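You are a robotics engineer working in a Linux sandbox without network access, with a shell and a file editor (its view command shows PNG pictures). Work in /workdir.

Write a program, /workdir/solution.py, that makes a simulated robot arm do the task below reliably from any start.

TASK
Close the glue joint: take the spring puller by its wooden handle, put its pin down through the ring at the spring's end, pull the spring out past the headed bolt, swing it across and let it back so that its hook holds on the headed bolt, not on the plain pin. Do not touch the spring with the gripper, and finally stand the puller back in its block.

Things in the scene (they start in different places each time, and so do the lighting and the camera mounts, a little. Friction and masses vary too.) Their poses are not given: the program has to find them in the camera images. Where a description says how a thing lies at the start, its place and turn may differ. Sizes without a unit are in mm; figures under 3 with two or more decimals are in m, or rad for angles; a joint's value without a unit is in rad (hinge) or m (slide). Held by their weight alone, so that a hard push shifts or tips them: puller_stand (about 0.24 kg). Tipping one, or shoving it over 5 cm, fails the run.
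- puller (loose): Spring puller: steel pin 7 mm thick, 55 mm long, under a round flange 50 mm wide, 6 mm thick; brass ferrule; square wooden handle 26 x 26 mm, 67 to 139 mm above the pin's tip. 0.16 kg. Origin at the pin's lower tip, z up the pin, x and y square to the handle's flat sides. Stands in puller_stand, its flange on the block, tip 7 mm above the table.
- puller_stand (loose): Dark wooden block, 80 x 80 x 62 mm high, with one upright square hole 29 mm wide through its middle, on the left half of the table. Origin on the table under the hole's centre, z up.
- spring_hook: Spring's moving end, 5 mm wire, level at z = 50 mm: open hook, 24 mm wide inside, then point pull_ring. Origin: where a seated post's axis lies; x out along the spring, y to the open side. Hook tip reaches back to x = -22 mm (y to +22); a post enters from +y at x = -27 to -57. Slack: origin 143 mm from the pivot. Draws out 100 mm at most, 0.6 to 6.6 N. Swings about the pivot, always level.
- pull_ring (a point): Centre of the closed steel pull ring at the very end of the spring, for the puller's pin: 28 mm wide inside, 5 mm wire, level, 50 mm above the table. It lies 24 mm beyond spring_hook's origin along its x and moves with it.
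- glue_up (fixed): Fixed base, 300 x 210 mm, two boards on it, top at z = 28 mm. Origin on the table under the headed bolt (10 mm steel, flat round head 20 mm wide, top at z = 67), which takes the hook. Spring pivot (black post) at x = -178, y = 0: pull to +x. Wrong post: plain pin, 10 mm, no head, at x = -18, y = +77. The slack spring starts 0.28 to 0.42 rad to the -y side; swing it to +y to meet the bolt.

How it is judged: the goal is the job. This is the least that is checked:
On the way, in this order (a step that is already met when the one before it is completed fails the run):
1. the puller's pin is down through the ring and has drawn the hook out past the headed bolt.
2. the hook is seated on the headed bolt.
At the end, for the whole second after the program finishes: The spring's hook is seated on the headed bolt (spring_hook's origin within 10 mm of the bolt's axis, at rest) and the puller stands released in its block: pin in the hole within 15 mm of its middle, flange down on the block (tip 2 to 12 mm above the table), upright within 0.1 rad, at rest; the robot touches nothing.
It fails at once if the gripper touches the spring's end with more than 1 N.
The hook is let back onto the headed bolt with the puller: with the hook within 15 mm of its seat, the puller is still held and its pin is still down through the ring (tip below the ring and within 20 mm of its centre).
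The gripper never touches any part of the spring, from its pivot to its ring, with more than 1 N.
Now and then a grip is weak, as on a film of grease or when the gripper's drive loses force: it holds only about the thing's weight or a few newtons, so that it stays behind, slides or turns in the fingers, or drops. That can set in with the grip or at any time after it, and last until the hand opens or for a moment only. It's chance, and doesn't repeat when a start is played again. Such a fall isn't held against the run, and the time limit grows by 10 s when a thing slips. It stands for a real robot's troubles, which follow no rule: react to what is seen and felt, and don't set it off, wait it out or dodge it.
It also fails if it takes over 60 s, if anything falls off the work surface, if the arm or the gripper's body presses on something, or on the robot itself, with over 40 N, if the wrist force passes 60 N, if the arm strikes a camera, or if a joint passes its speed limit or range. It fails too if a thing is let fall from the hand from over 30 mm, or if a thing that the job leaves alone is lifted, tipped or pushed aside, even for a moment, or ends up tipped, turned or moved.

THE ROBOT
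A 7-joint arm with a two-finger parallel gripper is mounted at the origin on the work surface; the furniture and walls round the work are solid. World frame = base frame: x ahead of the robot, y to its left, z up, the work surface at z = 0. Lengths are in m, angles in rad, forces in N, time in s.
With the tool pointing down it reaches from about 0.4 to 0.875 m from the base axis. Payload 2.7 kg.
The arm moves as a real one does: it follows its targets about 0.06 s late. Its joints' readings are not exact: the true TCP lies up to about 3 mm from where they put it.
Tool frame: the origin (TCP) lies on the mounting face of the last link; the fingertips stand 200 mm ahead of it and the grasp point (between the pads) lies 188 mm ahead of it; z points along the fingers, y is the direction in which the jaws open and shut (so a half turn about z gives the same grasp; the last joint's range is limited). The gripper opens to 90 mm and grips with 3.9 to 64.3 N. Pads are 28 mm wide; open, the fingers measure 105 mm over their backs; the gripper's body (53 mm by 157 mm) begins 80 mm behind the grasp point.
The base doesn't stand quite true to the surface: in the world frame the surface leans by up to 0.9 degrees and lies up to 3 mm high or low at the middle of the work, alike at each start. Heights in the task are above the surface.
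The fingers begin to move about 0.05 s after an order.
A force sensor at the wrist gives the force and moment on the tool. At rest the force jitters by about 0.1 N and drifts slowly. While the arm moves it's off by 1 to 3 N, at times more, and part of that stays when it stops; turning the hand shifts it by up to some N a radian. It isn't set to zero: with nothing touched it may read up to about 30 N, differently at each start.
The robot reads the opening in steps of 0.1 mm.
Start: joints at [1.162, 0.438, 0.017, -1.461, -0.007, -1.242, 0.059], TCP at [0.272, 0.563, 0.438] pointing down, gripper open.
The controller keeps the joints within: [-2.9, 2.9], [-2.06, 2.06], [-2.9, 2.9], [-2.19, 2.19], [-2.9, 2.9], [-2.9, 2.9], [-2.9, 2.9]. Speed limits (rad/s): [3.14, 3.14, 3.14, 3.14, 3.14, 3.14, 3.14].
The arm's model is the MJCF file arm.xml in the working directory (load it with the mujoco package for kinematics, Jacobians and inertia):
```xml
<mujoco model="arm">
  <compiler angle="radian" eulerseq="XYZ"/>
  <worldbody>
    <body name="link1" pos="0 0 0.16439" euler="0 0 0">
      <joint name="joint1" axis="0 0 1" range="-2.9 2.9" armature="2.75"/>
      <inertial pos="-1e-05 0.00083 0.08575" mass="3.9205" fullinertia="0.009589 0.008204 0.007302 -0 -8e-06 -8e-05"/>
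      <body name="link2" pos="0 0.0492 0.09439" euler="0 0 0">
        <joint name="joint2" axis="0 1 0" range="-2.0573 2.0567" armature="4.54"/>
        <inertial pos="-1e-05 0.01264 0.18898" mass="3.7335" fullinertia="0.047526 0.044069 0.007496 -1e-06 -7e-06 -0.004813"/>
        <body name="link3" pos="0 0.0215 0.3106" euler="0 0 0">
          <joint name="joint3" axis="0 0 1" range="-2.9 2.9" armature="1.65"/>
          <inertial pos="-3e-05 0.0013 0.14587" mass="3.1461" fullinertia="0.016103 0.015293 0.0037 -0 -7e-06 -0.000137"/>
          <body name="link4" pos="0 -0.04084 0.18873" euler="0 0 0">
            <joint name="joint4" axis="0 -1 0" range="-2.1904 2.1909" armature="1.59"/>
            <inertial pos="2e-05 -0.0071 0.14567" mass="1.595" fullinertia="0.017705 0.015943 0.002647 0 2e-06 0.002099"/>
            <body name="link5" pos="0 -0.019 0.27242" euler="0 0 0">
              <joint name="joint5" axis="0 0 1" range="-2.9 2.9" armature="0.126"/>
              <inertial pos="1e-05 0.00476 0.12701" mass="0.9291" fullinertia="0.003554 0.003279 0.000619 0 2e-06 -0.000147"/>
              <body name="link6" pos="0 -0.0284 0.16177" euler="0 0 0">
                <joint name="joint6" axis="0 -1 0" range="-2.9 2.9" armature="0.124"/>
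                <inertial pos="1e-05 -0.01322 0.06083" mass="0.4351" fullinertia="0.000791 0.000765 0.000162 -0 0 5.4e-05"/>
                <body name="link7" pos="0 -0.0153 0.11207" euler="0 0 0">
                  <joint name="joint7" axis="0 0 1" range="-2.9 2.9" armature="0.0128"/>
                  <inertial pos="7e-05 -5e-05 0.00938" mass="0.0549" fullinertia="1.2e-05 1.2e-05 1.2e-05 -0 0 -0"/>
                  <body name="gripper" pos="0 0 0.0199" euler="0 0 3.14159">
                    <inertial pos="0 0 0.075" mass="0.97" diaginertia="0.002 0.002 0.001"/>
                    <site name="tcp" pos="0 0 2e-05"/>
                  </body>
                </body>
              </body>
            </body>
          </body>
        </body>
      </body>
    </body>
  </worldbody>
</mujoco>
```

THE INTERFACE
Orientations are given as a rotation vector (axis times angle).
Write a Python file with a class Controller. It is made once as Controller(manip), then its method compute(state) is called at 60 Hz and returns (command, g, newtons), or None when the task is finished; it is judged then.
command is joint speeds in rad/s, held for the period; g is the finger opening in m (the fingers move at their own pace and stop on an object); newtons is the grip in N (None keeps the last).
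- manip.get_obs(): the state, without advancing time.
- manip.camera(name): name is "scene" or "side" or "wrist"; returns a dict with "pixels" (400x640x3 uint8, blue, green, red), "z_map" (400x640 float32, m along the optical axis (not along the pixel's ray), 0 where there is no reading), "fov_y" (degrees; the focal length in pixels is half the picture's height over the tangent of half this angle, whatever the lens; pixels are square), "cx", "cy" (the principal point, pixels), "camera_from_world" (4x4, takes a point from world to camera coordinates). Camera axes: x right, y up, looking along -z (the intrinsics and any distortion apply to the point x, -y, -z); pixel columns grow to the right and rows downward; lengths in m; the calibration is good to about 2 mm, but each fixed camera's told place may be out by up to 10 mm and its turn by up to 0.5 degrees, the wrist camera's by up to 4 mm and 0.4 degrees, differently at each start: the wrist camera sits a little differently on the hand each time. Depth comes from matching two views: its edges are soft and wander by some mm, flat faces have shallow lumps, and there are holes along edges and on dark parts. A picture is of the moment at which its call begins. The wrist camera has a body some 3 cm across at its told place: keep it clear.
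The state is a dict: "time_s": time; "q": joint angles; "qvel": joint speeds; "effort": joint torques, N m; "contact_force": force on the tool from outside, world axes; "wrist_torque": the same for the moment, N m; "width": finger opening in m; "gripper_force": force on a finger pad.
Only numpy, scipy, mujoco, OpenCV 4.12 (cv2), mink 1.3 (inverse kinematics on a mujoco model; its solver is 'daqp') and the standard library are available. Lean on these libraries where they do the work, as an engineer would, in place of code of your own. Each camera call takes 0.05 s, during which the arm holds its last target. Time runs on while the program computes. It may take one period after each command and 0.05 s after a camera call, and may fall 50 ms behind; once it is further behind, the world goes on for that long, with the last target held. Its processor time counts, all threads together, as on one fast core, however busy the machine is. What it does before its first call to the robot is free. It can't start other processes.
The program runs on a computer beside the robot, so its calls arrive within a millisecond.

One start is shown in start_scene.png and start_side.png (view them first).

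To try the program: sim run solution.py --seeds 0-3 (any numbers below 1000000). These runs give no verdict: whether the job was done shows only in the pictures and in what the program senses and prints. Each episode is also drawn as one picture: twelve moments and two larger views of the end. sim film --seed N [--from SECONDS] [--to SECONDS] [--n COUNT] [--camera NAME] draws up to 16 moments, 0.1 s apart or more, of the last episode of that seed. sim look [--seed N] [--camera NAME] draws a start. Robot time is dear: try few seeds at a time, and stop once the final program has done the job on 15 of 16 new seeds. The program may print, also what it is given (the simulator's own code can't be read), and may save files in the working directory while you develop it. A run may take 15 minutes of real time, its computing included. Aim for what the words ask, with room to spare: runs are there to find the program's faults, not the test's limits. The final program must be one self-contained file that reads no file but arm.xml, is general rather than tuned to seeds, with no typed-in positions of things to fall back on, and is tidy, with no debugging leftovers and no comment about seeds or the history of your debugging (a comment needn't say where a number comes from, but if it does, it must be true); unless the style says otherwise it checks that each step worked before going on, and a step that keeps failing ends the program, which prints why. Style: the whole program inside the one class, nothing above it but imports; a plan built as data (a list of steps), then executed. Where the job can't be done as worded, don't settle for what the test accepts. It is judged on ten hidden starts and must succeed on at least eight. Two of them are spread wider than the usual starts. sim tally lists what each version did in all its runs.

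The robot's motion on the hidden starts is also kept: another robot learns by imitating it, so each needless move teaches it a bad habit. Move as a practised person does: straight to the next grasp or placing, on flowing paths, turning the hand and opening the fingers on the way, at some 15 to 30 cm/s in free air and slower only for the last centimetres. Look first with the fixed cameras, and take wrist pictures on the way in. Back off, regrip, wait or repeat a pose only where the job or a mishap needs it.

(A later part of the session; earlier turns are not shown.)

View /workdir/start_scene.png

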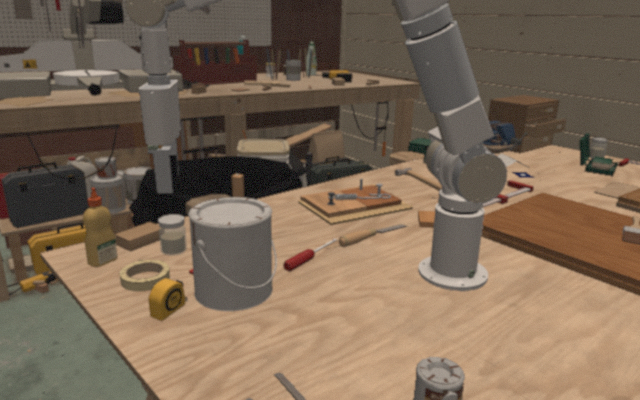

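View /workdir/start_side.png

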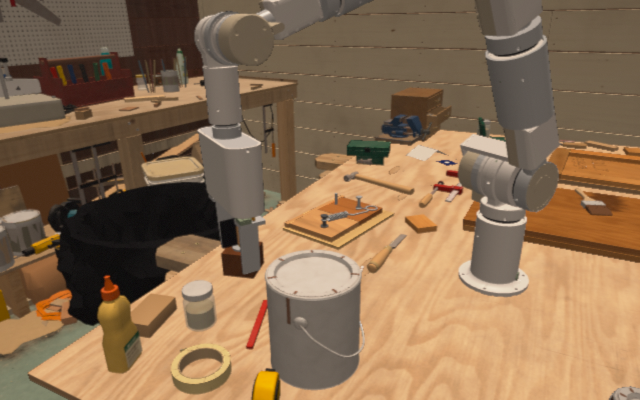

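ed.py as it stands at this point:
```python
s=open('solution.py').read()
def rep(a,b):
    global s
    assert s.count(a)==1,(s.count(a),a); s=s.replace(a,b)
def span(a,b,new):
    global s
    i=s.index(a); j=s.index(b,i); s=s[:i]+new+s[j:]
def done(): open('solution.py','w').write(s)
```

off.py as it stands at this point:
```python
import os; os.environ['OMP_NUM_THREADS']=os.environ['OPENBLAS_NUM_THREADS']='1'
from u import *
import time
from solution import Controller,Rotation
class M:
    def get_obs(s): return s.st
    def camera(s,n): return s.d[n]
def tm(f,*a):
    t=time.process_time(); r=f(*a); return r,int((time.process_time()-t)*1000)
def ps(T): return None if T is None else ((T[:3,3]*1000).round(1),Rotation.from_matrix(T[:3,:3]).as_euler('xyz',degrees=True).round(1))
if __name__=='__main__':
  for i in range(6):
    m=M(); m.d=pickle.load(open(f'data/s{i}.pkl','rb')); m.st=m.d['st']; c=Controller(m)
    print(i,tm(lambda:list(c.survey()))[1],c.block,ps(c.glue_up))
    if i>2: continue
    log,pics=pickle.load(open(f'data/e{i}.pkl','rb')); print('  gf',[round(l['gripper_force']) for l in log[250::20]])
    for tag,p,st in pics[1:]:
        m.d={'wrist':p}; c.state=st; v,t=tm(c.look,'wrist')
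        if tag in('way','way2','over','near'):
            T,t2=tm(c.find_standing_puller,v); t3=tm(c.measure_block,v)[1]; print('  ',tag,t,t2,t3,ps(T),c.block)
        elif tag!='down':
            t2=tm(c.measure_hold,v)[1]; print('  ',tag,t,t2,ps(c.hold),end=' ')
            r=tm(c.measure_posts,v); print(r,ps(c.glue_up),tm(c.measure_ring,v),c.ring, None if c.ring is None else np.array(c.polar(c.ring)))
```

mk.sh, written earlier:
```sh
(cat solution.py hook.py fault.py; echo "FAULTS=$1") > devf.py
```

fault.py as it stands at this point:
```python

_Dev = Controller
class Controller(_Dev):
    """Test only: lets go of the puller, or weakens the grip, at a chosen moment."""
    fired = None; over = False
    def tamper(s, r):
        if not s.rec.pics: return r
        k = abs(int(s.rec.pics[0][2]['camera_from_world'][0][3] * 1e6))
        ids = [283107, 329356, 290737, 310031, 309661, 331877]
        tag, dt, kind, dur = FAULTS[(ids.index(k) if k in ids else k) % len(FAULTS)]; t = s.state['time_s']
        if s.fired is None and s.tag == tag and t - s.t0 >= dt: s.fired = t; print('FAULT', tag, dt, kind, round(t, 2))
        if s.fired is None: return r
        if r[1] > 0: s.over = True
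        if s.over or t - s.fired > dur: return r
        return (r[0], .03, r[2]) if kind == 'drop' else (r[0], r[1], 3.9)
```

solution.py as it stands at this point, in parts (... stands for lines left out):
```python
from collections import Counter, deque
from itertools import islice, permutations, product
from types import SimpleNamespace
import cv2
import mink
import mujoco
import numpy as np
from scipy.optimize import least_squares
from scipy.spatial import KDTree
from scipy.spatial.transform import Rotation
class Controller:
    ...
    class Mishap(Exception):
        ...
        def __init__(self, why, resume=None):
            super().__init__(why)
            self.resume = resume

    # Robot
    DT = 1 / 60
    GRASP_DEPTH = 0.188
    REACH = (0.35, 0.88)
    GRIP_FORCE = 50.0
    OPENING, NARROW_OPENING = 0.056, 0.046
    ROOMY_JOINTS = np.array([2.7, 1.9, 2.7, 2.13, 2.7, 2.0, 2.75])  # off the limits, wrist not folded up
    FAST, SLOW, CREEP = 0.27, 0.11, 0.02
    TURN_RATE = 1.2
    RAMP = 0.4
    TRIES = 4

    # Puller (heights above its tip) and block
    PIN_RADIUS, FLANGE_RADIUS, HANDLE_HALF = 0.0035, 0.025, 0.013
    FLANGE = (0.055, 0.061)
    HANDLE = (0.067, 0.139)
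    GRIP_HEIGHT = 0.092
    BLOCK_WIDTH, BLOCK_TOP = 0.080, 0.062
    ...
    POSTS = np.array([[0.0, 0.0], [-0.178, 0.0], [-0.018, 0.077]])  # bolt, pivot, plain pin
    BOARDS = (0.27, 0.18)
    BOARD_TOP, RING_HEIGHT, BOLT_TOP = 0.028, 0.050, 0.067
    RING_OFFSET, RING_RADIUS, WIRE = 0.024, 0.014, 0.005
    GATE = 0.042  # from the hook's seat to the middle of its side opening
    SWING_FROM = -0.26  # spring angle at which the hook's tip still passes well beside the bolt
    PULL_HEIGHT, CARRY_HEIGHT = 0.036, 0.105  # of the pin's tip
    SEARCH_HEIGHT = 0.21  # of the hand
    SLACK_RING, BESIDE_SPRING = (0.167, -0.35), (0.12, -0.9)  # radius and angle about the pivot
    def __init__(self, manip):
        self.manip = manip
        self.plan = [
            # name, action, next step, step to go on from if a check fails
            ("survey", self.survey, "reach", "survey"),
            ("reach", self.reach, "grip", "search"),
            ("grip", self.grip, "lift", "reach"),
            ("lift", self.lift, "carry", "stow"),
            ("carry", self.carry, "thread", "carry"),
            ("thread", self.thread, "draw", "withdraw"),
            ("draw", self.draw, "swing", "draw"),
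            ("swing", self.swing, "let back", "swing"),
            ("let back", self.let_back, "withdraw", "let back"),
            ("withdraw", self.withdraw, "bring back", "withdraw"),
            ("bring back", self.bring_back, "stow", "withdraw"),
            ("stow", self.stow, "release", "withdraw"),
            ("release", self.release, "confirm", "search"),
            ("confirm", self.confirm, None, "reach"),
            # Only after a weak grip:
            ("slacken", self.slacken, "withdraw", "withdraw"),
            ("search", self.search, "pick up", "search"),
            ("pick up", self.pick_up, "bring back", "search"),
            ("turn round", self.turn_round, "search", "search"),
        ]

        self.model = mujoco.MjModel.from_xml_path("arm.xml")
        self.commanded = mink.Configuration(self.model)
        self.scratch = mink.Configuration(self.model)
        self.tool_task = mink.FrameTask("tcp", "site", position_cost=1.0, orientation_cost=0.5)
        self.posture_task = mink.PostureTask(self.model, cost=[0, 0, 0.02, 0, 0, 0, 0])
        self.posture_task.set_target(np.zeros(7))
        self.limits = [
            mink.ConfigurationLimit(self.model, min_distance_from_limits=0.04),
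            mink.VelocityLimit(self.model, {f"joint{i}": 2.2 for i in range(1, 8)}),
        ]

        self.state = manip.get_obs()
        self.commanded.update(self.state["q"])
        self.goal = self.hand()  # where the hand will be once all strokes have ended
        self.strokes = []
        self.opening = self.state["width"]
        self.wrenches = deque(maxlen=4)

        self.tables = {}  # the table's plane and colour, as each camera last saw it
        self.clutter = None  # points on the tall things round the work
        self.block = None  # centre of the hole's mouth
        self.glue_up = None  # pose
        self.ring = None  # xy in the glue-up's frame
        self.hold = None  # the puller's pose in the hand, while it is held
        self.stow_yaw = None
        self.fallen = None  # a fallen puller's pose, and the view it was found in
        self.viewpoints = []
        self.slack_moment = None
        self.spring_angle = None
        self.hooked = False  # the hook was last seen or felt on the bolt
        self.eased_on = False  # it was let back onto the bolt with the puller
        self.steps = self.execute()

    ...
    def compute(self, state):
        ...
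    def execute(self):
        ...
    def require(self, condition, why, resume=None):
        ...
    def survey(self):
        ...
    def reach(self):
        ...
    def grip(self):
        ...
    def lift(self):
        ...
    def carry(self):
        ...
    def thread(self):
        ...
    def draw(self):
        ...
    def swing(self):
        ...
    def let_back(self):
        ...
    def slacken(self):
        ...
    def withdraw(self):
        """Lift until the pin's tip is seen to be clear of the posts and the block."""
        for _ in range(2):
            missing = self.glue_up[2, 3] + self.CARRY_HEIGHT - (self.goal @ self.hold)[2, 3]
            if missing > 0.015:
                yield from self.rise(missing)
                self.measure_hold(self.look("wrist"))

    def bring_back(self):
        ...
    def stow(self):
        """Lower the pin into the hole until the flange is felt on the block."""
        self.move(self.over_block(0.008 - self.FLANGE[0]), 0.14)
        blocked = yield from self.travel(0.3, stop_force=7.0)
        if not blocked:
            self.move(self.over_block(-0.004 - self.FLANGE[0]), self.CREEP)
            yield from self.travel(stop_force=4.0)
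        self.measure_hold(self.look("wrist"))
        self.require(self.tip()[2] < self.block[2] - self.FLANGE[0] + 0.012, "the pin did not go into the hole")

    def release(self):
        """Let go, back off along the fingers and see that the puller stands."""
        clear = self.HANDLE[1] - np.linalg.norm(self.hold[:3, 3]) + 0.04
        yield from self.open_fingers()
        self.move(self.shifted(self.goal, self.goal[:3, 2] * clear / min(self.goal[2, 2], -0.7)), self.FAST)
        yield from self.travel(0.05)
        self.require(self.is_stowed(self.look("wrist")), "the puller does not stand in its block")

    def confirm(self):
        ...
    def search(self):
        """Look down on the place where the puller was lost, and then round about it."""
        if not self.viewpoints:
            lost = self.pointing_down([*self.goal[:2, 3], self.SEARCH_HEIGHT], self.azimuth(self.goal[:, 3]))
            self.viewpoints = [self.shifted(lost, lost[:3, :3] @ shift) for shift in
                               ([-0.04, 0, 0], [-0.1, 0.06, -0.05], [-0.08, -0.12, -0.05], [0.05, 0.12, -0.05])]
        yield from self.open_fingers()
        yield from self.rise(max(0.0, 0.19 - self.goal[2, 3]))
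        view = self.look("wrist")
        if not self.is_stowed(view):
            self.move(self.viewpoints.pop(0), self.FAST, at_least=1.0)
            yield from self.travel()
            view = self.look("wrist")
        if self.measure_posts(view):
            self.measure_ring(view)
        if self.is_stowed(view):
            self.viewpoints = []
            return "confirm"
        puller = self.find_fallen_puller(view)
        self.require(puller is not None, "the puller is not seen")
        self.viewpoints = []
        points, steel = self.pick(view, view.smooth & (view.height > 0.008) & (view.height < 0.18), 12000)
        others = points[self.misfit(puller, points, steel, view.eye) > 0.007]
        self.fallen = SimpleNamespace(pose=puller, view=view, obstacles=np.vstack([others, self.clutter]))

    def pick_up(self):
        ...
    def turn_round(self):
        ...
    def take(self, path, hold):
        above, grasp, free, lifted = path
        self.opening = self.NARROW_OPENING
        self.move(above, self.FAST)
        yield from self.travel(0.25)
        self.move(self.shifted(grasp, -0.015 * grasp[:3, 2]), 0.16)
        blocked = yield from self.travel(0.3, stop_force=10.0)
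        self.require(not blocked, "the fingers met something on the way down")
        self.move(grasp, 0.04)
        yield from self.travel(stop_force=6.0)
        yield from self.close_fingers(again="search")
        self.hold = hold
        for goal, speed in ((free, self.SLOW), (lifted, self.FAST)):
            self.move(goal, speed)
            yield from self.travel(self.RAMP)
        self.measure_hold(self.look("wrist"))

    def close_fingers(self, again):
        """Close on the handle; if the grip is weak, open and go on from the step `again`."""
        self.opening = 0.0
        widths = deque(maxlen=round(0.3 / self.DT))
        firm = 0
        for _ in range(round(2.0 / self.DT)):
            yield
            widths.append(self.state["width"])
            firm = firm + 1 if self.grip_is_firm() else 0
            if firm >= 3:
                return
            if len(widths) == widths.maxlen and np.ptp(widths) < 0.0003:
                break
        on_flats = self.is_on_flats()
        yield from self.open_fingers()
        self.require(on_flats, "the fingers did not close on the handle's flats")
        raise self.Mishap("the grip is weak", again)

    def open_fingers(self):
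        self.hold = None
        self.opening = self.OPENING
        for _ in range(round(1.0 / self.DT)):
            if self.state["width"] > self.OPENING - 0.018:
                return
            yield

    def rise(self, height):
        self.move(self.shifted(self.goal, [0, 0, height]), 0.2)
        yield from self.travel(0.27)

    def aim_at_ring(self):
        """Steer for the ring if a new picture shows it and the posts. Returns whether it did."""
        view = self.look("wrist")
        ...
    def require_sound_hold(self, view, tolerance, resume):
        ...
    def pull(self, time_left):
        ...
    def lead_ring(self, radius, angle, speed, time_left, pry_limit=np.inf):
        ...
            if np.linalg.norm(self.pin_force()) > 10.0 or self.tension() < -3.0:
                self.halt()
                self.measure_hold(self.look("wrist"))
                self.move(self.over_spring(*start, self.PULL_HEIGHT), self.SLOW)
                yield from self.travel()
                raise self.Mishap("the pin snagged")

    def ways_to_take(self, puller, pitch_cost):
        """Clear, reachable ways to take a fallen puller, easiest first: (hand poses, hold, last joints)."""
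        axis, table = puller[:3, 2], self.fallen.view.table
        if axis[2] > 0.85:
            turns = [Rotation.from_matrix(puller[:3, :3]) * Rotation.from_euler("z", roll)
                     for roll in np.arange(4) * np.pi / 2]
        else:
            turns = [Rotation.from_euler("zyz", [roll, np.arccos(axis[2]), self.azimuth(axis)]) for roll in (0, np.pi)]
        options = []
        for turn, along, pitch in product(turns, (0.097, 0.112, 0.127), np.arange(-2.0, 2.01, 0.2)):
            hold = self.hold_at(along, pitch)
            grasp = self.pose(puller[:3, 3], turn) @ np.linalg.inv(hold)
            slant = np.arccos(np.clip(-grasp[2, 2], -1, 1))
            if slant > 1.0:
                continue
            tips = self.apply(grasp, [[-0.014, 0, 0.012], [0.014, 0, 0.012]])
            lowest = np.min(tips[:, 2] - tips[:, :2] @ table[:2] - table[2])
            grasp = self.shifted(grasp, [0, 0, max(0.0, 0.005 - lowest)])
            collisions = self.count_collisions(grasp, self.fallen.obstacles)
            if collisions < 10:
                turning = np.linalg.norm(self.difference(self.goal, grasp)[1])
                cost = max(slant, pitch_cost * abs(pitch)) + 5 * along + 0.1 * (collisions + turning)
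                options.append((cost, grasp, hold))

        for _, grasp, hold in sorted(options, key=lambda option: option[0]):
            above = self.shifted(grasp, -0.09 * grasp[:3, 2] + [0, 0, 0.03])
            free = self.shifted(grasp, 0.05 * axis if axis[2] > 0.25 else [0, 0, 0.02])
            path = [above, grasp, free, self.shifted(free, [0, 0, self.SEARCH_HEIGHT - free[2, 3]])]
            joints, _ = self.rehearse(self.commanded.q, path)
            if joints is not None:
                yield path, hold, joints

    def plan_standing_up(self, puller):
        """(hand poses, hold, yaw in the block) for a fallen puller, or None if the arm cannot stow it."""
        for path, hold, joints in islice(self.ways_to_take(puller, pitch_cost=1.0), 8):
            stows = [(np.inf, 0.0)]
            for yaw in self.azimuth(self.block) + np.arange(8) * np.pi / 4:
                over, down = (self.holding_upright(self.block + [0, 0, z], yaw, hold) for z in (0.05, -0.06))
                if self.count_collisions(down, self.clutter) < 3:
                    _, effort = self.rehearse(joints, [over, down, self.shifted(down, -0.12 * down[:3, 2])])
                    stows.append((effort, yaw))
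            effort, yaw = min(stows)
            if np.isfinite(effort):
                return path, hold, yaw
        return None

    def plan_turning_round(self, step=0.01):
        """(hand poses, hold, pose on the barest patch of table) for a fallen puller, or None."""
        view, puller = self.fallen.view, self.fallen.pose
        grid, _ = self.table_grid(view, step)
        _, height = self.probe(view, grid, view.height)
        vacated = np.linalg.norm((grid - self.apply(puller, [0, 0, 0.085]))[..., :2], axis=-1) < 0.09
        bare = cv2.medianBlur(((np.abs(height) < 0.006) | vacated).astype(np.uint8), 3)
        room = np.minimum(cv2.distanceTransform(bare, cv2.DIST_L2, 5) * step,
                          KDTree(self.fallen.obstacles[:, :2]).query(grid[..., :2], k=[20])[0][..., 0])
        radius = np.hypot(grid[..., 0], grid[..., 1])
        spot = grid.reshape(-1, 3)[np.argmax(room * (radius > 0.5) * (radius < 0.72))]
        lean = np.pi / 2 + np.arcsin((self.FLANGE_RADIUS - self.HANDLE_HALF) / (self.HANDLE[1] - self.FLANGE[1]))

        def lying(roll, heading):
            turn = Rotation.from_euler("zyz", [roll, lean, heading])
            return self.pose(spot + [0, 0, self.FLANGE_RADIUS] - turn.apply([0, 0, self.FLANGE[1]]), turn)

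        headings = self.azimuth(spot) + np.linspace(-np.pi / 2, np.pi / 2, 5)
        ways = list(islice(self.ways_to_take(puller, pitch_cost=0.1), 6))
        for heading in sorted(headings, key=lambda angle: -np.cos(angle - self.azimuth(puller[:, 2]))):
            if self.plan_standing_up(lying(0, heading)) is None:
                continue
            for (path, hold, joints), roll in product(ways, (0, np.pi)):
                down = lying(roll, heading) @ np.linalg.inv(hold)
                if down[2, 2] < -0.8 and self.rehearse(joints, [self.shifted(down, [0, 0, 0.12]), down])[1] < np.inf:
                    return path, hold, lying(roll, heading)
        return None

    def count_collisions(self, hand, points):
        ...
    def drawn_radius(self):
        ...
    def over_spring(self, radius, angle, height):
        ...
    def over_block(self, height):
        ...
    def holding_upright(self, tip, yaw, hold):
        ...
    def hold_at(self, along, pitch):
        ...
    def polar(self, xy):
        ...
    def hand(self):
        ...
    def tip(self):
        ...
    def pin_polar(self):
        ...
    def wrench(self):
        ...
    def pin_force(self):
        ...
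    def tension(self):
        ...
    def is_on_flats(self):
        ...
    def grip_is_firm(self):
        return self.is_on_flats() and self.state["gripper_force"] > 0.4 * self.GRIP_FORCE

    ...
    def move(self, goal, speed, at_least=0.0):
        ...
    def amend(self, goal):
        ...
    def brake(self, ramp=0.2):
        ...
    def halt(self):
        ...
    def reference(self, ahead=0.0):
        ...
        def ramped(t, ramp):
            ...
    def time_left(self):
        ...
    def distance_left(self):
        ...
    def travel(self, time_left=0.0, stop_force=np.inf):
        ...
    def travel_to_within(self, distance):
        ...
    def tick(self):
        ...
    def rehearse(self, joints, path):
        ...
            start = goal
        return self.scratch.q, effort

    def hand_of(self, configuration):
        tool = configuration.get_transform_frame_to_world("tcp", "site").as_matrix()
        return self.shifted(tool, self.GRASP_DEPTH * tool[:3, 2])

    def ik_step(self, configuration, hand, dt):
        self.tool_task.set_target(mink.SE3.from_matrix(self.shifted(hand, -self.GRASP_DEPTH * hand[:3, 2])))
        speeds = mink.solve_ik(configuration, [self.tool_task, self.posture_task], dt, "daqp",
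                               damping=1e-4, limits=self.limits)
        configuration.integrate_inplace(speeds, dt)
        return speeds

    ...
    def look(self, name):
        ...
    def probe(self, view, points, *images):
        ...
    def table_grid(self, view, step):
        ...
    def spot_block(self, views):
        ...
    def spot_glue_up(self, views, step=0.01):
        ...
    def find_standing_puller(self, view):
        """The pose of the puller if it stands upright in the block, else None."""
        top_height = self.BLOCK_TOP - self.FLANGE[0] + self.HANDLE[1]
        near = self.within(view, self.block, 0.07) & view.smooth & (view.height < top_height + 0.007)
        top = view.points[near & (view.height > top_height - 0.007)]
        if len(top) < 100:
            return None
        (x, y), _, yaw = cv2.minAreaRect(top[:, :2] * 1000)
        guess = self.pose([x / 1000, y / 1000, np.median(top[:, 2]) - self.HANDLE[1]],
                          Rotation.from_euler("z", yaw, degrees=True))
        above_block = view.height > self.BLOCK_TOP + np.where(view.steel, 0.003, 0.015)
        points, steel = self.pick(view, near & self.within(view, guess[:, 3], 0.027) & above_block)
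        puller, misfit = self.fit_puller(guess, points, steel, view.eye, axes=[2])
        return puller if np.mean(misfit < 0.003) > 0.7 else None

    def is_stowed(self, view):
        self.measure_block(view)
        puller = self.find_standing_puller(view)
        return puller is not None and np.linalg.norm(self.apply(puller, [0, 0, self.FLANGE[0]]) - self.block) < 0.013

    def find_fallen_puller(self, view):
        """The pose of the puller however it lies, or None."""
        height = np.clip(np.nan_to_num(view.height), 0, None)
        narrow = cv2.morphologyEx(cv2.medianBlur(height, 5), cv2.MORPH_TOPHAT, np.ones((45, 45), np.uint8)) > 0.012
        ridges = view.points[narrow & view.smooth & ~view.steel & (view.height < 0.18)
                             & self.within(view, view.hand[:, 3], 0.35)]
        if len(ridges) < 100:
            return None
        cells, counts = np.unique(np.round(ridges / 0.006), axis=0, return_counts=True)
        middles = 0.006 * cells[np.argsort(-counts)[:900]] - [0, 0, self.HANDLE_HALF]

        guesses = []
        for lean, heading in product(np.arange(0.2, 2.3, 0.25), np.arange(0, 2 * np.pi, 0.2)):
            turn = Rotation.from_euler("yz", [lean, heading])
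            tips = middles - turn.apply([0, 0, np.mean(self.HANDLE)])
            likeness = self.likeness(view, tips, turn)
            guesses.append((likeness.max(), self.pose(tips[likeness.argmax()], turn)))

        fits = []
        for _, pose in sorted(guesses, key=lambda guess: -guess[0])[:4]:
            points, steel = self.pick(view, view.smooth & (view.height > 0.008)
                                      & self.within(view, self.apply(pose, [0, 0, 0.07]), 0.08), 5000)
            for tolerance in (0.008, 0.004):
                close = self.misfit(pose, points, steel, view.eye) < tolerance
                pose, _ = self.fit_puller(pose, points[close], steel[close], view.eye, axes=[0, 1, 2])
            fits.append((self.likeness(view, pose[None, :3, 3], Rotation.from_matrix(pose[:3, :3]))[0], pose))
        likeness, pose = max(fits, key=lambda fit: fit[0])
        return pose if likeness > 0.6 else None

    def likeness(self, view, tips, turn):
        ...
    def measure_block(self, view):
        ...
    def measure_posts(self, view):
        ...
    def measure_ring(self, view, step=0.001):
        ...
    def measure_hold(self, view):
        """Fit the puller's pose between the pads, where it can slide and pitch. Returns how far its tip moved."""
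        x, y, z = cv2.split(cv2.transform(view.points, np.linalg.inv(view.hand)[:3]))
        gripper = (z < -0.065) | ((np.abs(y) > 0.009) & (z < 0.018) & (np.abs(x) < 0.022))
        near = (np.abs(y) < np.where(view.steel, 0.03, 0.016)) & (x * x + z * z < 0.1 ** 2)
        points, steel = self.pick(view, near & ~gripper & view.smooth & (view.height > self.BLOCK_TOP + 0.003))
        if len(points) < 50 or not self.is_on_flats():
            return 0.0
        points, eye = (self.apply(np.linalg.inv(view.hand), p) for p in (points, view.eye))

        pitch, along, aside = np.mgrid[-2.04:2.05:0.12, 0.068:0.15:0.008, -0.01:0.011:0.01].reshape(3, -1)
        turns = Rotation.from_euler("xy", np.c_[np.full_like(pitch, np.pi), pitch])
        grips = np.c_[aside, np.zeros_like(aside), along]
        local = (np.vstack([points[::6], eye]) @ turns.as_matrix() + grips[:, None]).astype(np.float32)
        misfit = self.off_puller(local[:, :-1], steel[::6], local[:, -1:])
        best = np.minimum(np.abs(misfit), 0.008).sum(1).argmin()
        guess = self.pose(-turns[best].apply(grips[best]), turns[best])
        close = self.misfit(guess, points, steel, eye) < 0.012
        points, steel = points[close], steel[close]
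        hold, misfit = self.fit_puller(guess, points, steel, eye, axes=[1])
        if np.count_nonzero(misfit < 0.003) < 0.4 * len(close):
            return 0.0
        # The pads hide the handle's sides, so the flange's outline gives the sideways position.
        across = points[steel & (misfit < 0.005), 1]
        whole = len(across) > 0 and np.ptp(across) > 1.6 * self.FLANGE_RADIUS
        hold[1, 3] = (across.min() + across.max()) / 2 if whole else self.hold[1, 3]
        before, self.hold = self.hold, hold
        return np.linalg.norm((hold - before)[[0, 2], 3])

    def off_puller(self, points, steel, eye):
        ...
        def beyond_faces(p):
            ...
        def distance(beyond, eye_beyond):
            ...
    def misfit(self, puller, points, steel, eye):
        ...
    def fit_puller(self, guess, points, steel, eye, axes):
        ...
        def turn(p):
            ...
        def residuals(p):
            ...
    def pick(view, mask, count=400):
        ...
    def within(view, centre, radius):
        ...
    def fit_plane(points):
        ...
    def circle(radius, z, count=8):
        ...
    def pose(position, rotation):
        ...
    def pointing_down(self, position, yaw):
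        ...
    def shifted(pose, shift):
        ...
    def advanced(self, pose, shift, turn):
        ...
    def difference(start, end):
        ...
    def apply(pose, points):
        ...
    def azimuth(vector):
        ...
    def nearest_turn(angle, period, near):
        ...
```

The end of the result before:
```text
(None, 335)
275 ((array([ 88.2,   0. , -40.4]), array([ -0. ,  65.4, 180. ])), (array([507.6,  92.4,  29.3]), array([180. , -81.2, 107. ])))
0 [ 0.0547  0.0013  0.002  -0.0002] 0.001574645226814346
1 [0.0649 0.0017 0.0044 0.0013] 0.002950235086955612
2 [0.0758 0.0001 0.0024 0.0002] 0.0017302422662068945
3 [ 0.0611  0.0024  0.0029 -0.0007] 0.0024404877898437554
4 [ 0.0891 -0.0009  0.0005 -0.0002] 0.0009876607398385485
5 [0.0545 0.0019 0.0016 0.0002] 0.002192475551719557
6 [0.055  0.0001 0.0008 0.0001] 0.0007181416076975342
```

```bash
cd /workdir; python - <<'E'
from ed import *
span('    def open_fingers','    def rise','''    def open_fingers(self):
        self.hold = None
        if self.opening == 0.0:
            self.opening = max(self.NARROW_OPENING, self.state["width"] + 0.02)
        for _ in range(round(1.0 / self.DT)):
            if self.state["width"] > self.opening - 0.009:
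                return
            yield

''')
done()
E
sh mk.sh "[('thread',.75,'drop',.8),('bring back',.6,'drop',.4),('swing',.3,'weak',99),('lift',.1,'drop',.5),('withdraw',.3,'drop',.5),('carry',1.75,'drop',.5)]"; sim run devf.py --seeds 0-5 | grep -v drawn
```

```text
seed 0: stopped at 27.29 s: the arm or the gripper's body pressed on something with over 40 N (arm wrist2 on finishing_table_c0) (27.29 s, 1.29 s of it while the program computed)
  peaks (forces smoothed over 0.04 s; joint_speed as a share of its limit): {'wrist_N': 12.26, 'joint_speed': 0.41}
  printed:
    FAULT thread 0.75 drop 6.33
    6.5 s, 'thread': the grip has gone weak; going on from 'withdraw'
    7.3 s, 'bring back': the puller has left the fingers; going on from 'search'
    12.1 s, 'pick up': the fingers did not close on the handle's flats; going on from 'search'
    17.4 s, 'pick up': the grip is weak; going on from 'search'
    26.7 s, 'stow': the pin did not go into the hole; going on from 'withdraw'
seed 1: stopped at 20.33 s: the arm or the gripper's body pressed on something with over 40 N (arm wrist1 on glue_up_c8) (20.33 s, 0.56 s of it while the program computed)
  peaks (forces smoothed over 0.04 s; joint_speed as a share of its limit): {'wrist_N': 8.59, 'joint_speed': 0.49}
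  printed:
    FAULT bring back 0.6 drop 10.35
    10.9 s, 'bring back': the puller has left the fingers; going on from 'search'
    19.9 s, 'stow': the pin did not go into the hole; going on from 'withdraw'
seed 2: ran (26.58 s)
  peaks (forces smoothed over 0.04 s; joint_speed as a share of its limit): {'wrist_N': 11.12, 'joint_speed': 0.37}
  printed:
    FAULT swing 0.3 weak 7.12
    7.2 s, 'swing': the spring is prying the fingers open; going on from 'slacken'
    13.0 s, 'confirm': the hook has yet to be let onto the headed bolt; going on from 'reach'
    Done: the hook is on the headed bolt and the puller stands in its block.
    290737 gfmin 3 survey 0.0|reach 2.3|grip 2.7|lift 3.2|carry 5.0 ring[-18. -57.] hold[-0.  1. 96.]|thread 5.9|draw 6.8 T=4.5|slacken 8.3|withdraw 8.8|bring back 10.7 ring[-16. -37.] hold[  3.   1. 109.]|stow 12.1|release 13.0|reach 13.9|grip 14.3|lift 14.8|carry 16.6 ring[-14. -38.] hold[-2.  1. 94.]|thread 17.5|draw 18.4 T=4.5|swing 19.2 T=5.8|let back 20.4 T=0.1|withdraw 20.9|bring back 22.9 ring[23. -1.] hold[-2.  1. 94.]|stow 24.3|release 25.2|confirm 25.3
seed 3: ran (18.44 s, 0.06 s of it while the program computed)
  peaks (forces smoothed over 0.04 s; joint_speed as a share of its limit): {'wrist_N': 10.7, 'joint_speed': 0.38}
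  printed:
    FAULT lift 0.1 drop 2.75
    3.2 s, 'lift': the grip has gone weak; going on from 'stow'
    3.5 s, 'stow': the puller has left the fingers; going on from 'search'
    4.0 s, 'confirm': the hook has yet to be let onto the headed bolt; going on from 'reach'
    Done: the hook is on the headed bolt and the puller stands in its block.
    310031 gfmin 0 survey 0.0|reach 2.3|grip 2.6|search 4.0|reach 4.9|grip 5.2|lift 5.8|carry 7.9 ring[-24. -67.] hold[-2.  0. 93.]|thread 8.8|draw 9.7 T=4.4|swing 10.7 T=5.6|let back 11.8 T=0.1|withdraw 12.3|bring back 14.7 ring[25.  0.] hold[-1.  0. 93.]|stow 16.1|release 17.0|confirm 17.1
seed 4: ran (28.28 s, 1.0 s of it while the program computed)
  peaks (forces smoothed over 0.04 s; joint_speed as a share of its limit): {'wrist_N': 6.06, 'joint_speed': 0.35}
  printed:
    FAULT withdraw 0.3 drop 9.68
    10.4 s, 'bring back': the puller has left the fingers; going on from 'search'
    15.6 s, 'pick up': the fingers did not close on the handle's flats; going on from 'search'
    Done: the hook is on the headed bolt and the puller stands in its block.
    309661 gfmin 0 survey 0.0|reach 2.5|grip 2.9|lift 3.4|carry 5.5 ring[-21. -56.] hold[-5.  0. 94.]|thread 6.5|draw 7.4 T=4.4|swing 8.2 T=5.8|let back 9.4 T=0.1|withdraw 9.9|search 11.9|search 17.6|pick up 21.9|bring back 24.6 ring[21. -2.] hold[-53.   0.  81.]|stow 26.0|release 26.9|confirm 27.0
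seed 5: stopped at 13.29 s: the force at the wrist passed 60 N (13.29 s, 1.23 s of it while the program computed)
  peaks (forces smoothed over 0.04 s; joint_speed as a share of its limit): {'wrist_N': 61.21, 'joint_speed': 0.21}
  printed:
    FAULT carry 1.75 drop 5.05
    5.8 s, 'thread': the puller has left the fingers; going on from 'search'
    7.5 s, 'pick up': the puller cannot be stood up from the way it lies; going on from 'turn round'
    7.5 s, 'turn round': the fallen puller lies out of the hand's reach; going on from 'search'
6 run
```

```bash
cd /workdir; ls -t pics | head -8; python show.py 309661 9 27; sim film --seed 0 --from 7 --to 27.2 --n 16 --camera wrist; sim film --seed 1 --from 13 --to 20.3 --n 12 --camera side; sim film --seed 5 --from 5 --to 13.2 --n 12 --camera wrist
```

View /workdir/pics/z309661.png

```text
film_23_5.png
film_23_4.png
film_23_3.png
film_23_2.png
film_23_1.png
film_23_0.png
z310031.png
z329356.png
10 608 (array([ 533. , -170.9,   22.5]), array([ -32.6,   57.9, -101. ])) [0.9062]
11 771 (array([ 532.4, -168.1,   27.3]), array([ -49.7,   58.9, -116.4])) [0.9313]
12 741 None None
13 864 (array([ 531.6, -165. ,   28.7]), array([ -3.5,  71. , -68. ])) [0.9563]
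picture: /workdir/pics/part_0_0.png
picture: /workdir/pics/part_1_1.png
picture: /workdir/pics/part_2_5.png
```

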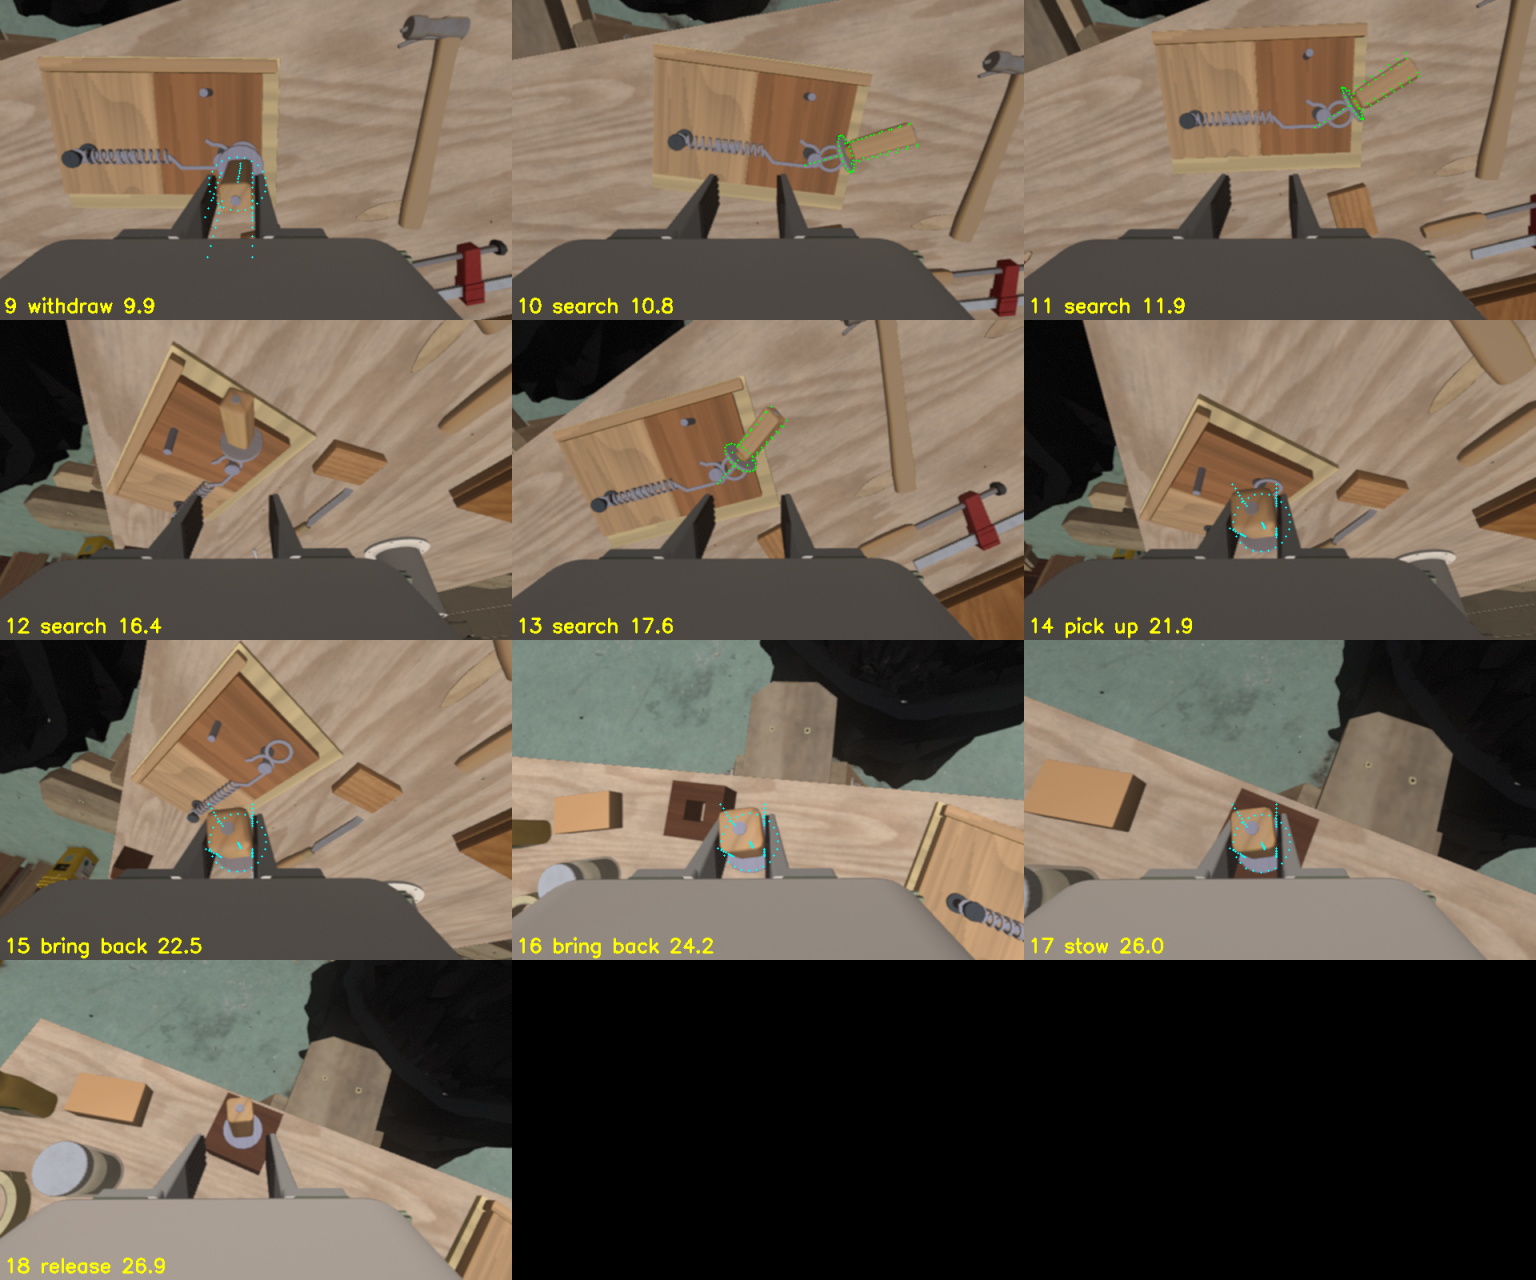

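View /workdir/pics/part_0_0.png

View /workdir/pics/part_1_1.png

View /workdir/pics/part_2_5.png

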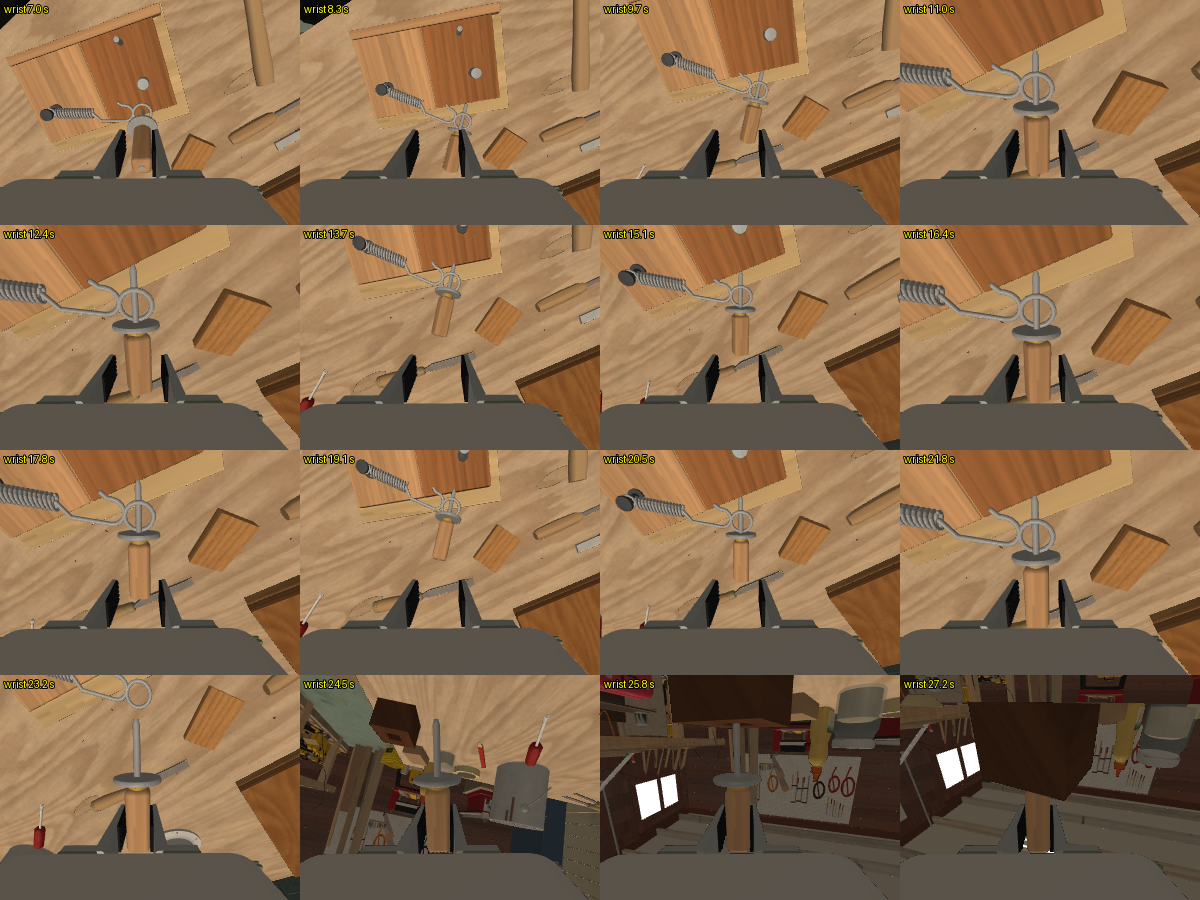

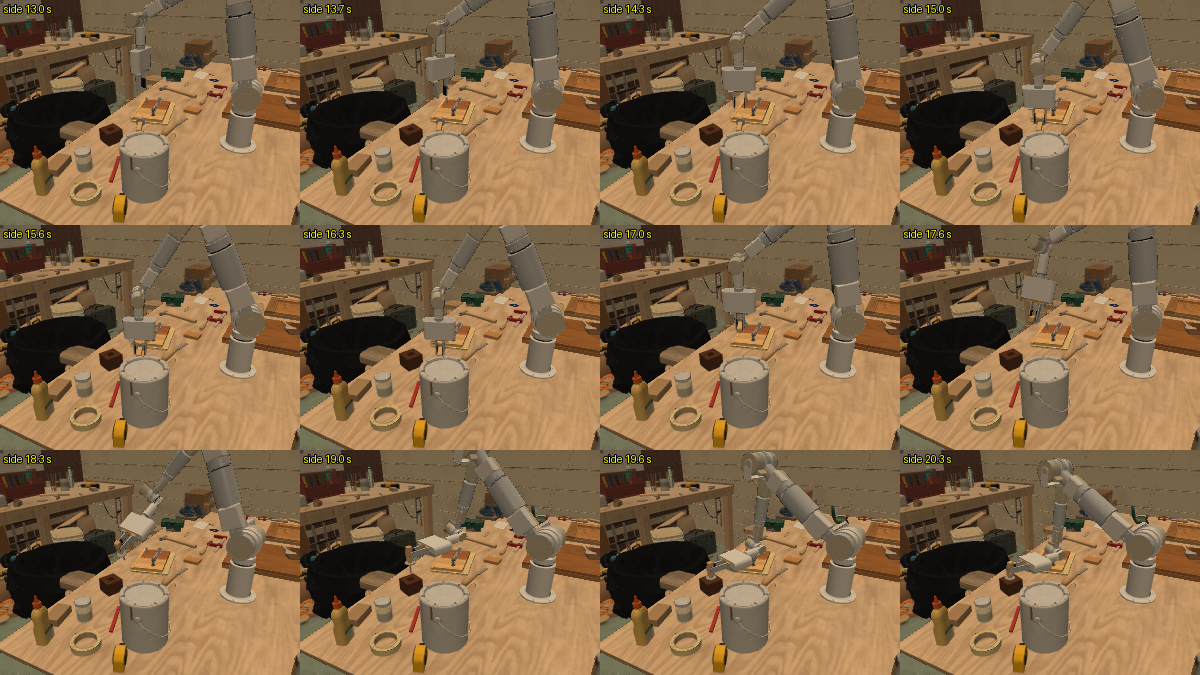

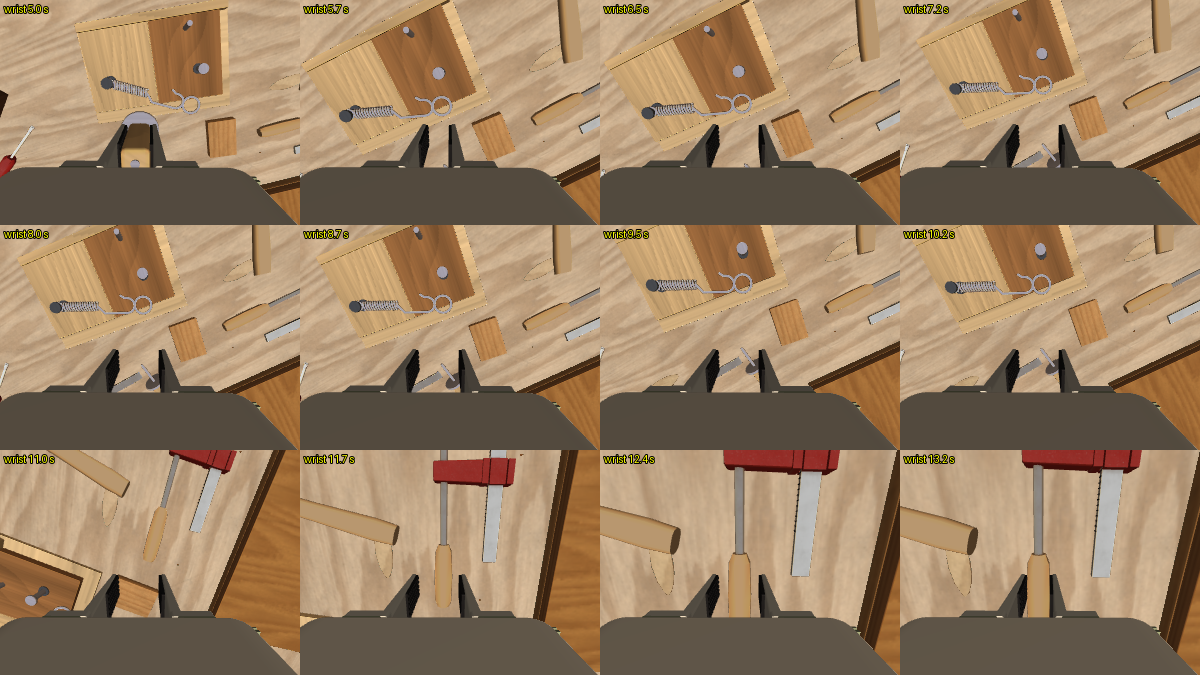

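```bash
cd /workdir; python - <<'E'
from ed import *
# IK at the grasp point, position first
rep('''        self.commanded = mink''','''        self.model.site("tcp").pos[2] += self.GRASP_DEPTH
        self.model.site("tcp").sameframe = 0
        self.commanded = mink''')
rep("orientation_cost=0.5","orientation_cost=0.15")
rep("min_distance_from_limits=0.04","min_distance_from_limits=0.03")
rep("damping=1e-4","damping=2e-5")
span('''        tool = configuration.get''','''    def ik_step''','''        return configuration.get_transform_frame_to_world("tcp", "site").as_matrix()

''')
rep("from_matrix(self.shifted(hand, -self.GRASP_DEPTH * hand[:3, 2])))","from_matrix(hand))")
rep("2.13, 2.7, 2.0","2.15, 2.7, 2.0")
# stow
rep('''        self.measure_hold(self.look("wrist"))
        self.require(self.tip()[2] < self.block[2] - self.FLANGE[0] + 0.012, "the pin did not go into the hole")
''','''        deep_enough = self.block[2] - self.FLANGE[0] + 0.012
        if self.tip()[2] > deep_enough:
            self.measure_hold(self.look("wrist"))
        self.require(self.tip()[2] <= deep_enough, "the pin did not go into the hole")
''')
# search
span('            lost = self.pointing_down','        yield from self.open_fingers()\n        yield from self.rise(max','''            lost = self.pointing_down([*self.goal[:2, 3], self.SEARCH_HEIGHT], self.azimuth(self.goal[:, 3]))
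            self.viewpoints = [self.advanced(lost, [0, 0, higher], -inward * lost[:3, 1])
                               for inward, higher in ((0.25, 0.02), (0.55, 0.06), (0.0, 0.1), (0.3, 0.14))]
''')
rep("likeness > 0.6","likeness > 0.8")
rep('''        yield from self.close_fingers(again="search")
''','''        yield from self.close_fingers(again="search", on_corners_too=True)
''')
span('    def close_fingers','    def open_fingers','''    def close_fingers(self, again, on_corners_too=False):
        """Close on the handle; if the grip is weak, open and go on from the step `again`."""
        self.opening = 0.0
        widths = deque(maxlen=round(0.3 / self.DT))
        firm = 0
        for _ in range(round(2.0 / self.DT)):
            yield
            widths.append(self.state["width"])
            firm = firm + 1 if self.is_on_flats() and self.grip_is_firm() else 0
            if firm >= 3 or (len(widths) == widths.maxlen and np.ptp(widths) < 0.0003):
                break
        on_corners = 2 * self.HANDLE_HALF < self.state["width"] < 2.9 * self.HANDLE_HALF
        on_handle = self.is_on_flats() or (on_corners_too and on_corners)
        if not (on_handle and self.grip_is_firm()):
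            yield from self.open_fingers()
            self.require(on_handle, "the fingers did not close squarely on the handle")
            raise self.Mishap("the grip is weak", again)

''')
rep('return self.is_on_flats() and self.state["gripper_force"]','return self.state["gripper_force"]')
span('    def ways_to_take','        for _, grasp, hold in sorted','''    def ways_to_take(self, puller, max_pitch, pitch_cost):
        """Clear, reachable ways to take a fallen puller, easiest first: (hand poses, hold, last joints)."""
        axis, table, obstacles = puller[:3, 2], self.fallen.view.table, self.fallen.obstacles
        obstacles = obstacles[(np.linalg.norm(obstacles - puller[:3, 3], axis=1) < 0.25) | (obstacles[:, 2] > 0.05)]
        options = []
        for side, roll in product(np.arange(4) * np.pi / 2, (0.0, -0.35, 0.35)):
            rolled = self.advanced(puller, 0.0, (side + roll) * axis)
            for along, pitch in product((0.097, 0.112, 0.127), np.arange(-max_pitch, max_pitch + 0.01, 0.2)):
                hold = self.hold_at(along, pitch)
                grasp = rolled @ np.linalg.inv(hold)
                slant = np.arccos(np.clip(-grasp[2, 2], -1, 1))
                if slant > 1.0:
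                    continue
                tips = self.apply(grasp, self.FINGERTIP * [[1, 1, 1], [1, -1, 1], [-1, 1, 1], [-1, -1, 1]])
                too_low = max(0.0, 0.005 - np.min(tips[:, 2] - tips[:, :2] @ table[:2] - table[2]))
                grasp = self.shifted(grasp, [0, 0, too_low])
                collisions = self.count_collisions(grasp, obstacles)
                if collisions < 10 and too_low < 0.012:
                    turning = np.linalg.norm(self.difference(self.goal, grasp)[1])
                    cost = (max(slant, pitch_cost * abs(pitch)) + 5 * along + 20 * too_low
                            + 0.1 * (collisions + turning + abs(roll)))
                    options.append((cost, grasp, hold))

''')
rep("puller, pitch_cost=1.0","puller, max_pitch=1.2, pitch_cost=1.0")
rep("puller, pitch_cost=0.1","puller, max_pitch=2.2, pitch_cost=0.1")
rep("self.count_collisions(down, self.clutter) < 3","self.count_collisions(down, self.fallen.obstacles) < 5")
rep("    REACH = (0.35","    FINGERTIP = np.array([0.014, 0.03, 0.012])  # its outer corner, at the narrow opening\n    REACH = (0.35")
# hold search near the last pitch, and keep the last hold unless beaten
rep('''np.mgrid[-2.04:2.05:0.12, 0.068:0.15:0.008, -0.01:0.011:0.01].reshape(3, -1)
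''','''np.mgrid[-0.96:0.97:0.12, 0.068:0.15:0.008, -0.01:0.011:0.01].reshape(3, -1)
        pitch += np.arctan2(-self.hold[0, 2], -self.hold[2, 2])
''')
rep('''        points, steel = points[close], steel[close]
        hold, misfit = self.fit_puller(guess, points, steel, eye, axes=[1])
        if np.count_nonzero(misfit < 0.003) < 0.4 * len(close):
''','''        hold, _ = self.fit_puller(guess, points[close], steel[close], eye, axes=[1])
        misfit = self.misfit(hold, points, steel, eye)
        if np.mean(misfit < 0.003) < max(0.5, np.mean(self.misfit(self.hold, points, steel, eye) < 0.003) - 0.03):
''')
rep("view.smooth & (view.height > self.BLOCK_TOP + 0.003))","view.smooth & self.above_block(view))")
rep('''        above_block = view.height > self.BLOCK_TOP + np.where(view.steel, 0.003, 0.015)
''','')
rep("0.027) & above_block)","0.027) & self.above_block(view))")
rep('''    def is_stowed''','''    def above_block(self, view):
        return (view.height > self.BLOCK_TOP + 0.015) | (view.steel & (view.height > self.BLOCK_TOP + 0.003))

    def is_stowed''')
done()
s=open('fault.py').read()
s=s.replace("        if s.fired is None: return r\n","        if s.fired is None: return r\n        if s.tag in ('pick up','turn round','stow') and getattr(s,'n',0)!=len(s.rec.pics):\n            s.n=len(s.rec.pics); _pk.dump((s.log, s.rec.pics), open('data/r%d.pkl' % k, 'wb'))\n")
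open('fault.py','w').write(s)
E
python -c "
from off import *
m=M(); m.st=pickle.load(open('data/s0.pkl','rb'))['st']; c=Controller(m); print(c.hand()); l=c.pointing_down([.5,0,.2],0); print(c.advanced(l,0,-.25*l[:3,1]))"
sh mk.sh "[('thread',.75,'drop',.8),('bring back',.6,'drop',.4),('swing',.3,'weak',99),('lift',.1,'drop',.5),('withdraw',.3,'drop',.5),('carry',1.75,'drop',.5)]"; sim run devf.py --seeds 0,1,5 | grep -v drawn
```

```text
[[ 0.4348  0.9005 -0.0008  0.2715]
 [ 0.9005 -0.4348 -0.0015  0.5625]
 [-0.0017 -0.0001 -1.      0.2493]
 [ 0.      0.      0.      1.    ]]
[[ 0.9689  0.     -0.2474  0.5   ]
 [-0.     -1.     -0.      0.    ]
 [-0.2474  0.     -0.9689  0.2   ]
 [ 0.      0.      0.      1.    ]]
seed 0: ran (47.33 s, 1.51 s of it while the program computed)
  peaks (forces smoothed over 0.04 s; joint_speed as a share of its limit): {'wrist_N': 13.46, 'joint_speed': 0.59}
  printed:
    3.4 s, 'lift': the puller slid in the fingers; going on from 'stow'
    3.5 s, 'stow': the puller has left the fingers; going on from 'search'
    4.0 s, 'confirm': the hook has yet to be let onto the headed bolt; going on from 'reach'
    FAULT thread 0.75 drop 8.83
    9.0 s, 'thread': the grip has gone weak; going on from 'withdraw'
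    9.8 s, 'bring back': the puller has left the fingers; going on from 'search'
    11.3 s, 'pick up': the puller cannot be stood up from the way it lies; going on from 'turn round'
    30.4 s, 'confirm': the hook has yet to be let onto the headed bolt; going on from 'reach'
    Done: the hook is on the headed bolt and the puller stands in its block.
    283107 gfmin 0 survey 0.0|reach 2.5|grip 2.9|search 4.0|reach 5.0|grip 5.3|lift 5.9|carry 8.1 ring[-18. -51.] hold[-0.  1. 94.]|withdraw 9.5|search 11.3|turn round 18.5|search 21.6|pick up 26.1|bring back 27.7 ring[-39. -94.] hold[-65.   0.  68.]|stow 29.4|release 30.4|reach 32.8|grip 33.2|lift 33.7|carry 35.9 ring[ -45. -103.] hold[-2.  1. 92.]|thread 36.8|draw 37.8 T=4.5|swing 39.3 T=5.5|let back 40.4 T=0.1|withdraw 40.9|bring back 43.4 ring[26. -1.] hold[-1.  1. 92.]|stow 45.0|release 45.9|confirm 45.9
seed 1: ran (28.17 s, 0.7 s of it while the program computed)
  peaks (forces smoothed over 0.04 s; joint_speed as a share of its limit): {'wrist_N': 32.99, 'joint_speed': 0.64}
  printed:
    FAULT bring back 0.6 drop 10.42
    11.0 s, 'bring back': the puller has left the fingers; going on from 'search'
    19.3 s, 'stow': the pin did not go into the hole; going on from 'withdraw'
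    20.6 s, 'stow': the pin did not go into the hole; going on from 'withdraw'
    21.8 s, 'stow': the pin did not go into the hole; going on from 'withdraw'
    24.4 s, 'release': the puller does not stand in its block; going on from 'search'
    Done: the hook is on the headed bolt and the puller stands in its block.
    329356 gfmin 0 survey 0.0|reach 2.6|grip 3.0|lift 3.5|carry 5.4 ring[-22. -63.] hold[-4. -2. 93.]|thread 6.3|draw 7.2 T=4.4|swing 8.1 T=5.4|let back 9.3 T=0.0|withdraw 9.8|search 12.5|pick up 17.1|bring back 18.8 ring[26. -2.] hold[90.  0. 35.]|withdraw 19.7|bring back 20.0 ring[26. -2.] hold[90.  0. 35.]|withdraw 20.9|bring back 21.2 ring[26. -2.] hold[90.  0. 35.]|withdraw 22.2|bring back 22.4 ring[26. -2.] hold[80.  0. 37.]|stow 23.4|search 26.7|confirm 26.8
seed 5: ran (16.81 s, 2.81 s of it while the program computed)
  peaks (forces smoothed over 0.04 s; joint_speed as a share of its limit): {'wrist_N': 3.86, 'joint_speed': 0.25}
  printed:
    FAULT carry 1.75 drop 5.08
    5.8 s, 'thread': the puller has left the fingers; going on from 'search'
    7.5 s, 'search': the puller is not seen; going on from 'search'
    9.2 s, 'search': the puller is not seen; going on from 'search'
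    10.8 s, 'search': the puller is not seen; going on from 'search'
    12.4 s, 'pick up': the puller cannot be stood up from the way it lies; going on from 'turn round'
    12.4 s, 'turn round': the fallen puller lies out of the hand's reach; going on from 'search'
    Giving up: 'search' failed 4 times: the puller is not seen
    331877 gfmin 0 survey 0.0|reach 2.4|grip 2.8|lift 3.3|carry 5.2 ring[-23. -69.] hold[-1.  0. 95.]|search 12.4
3 run
```

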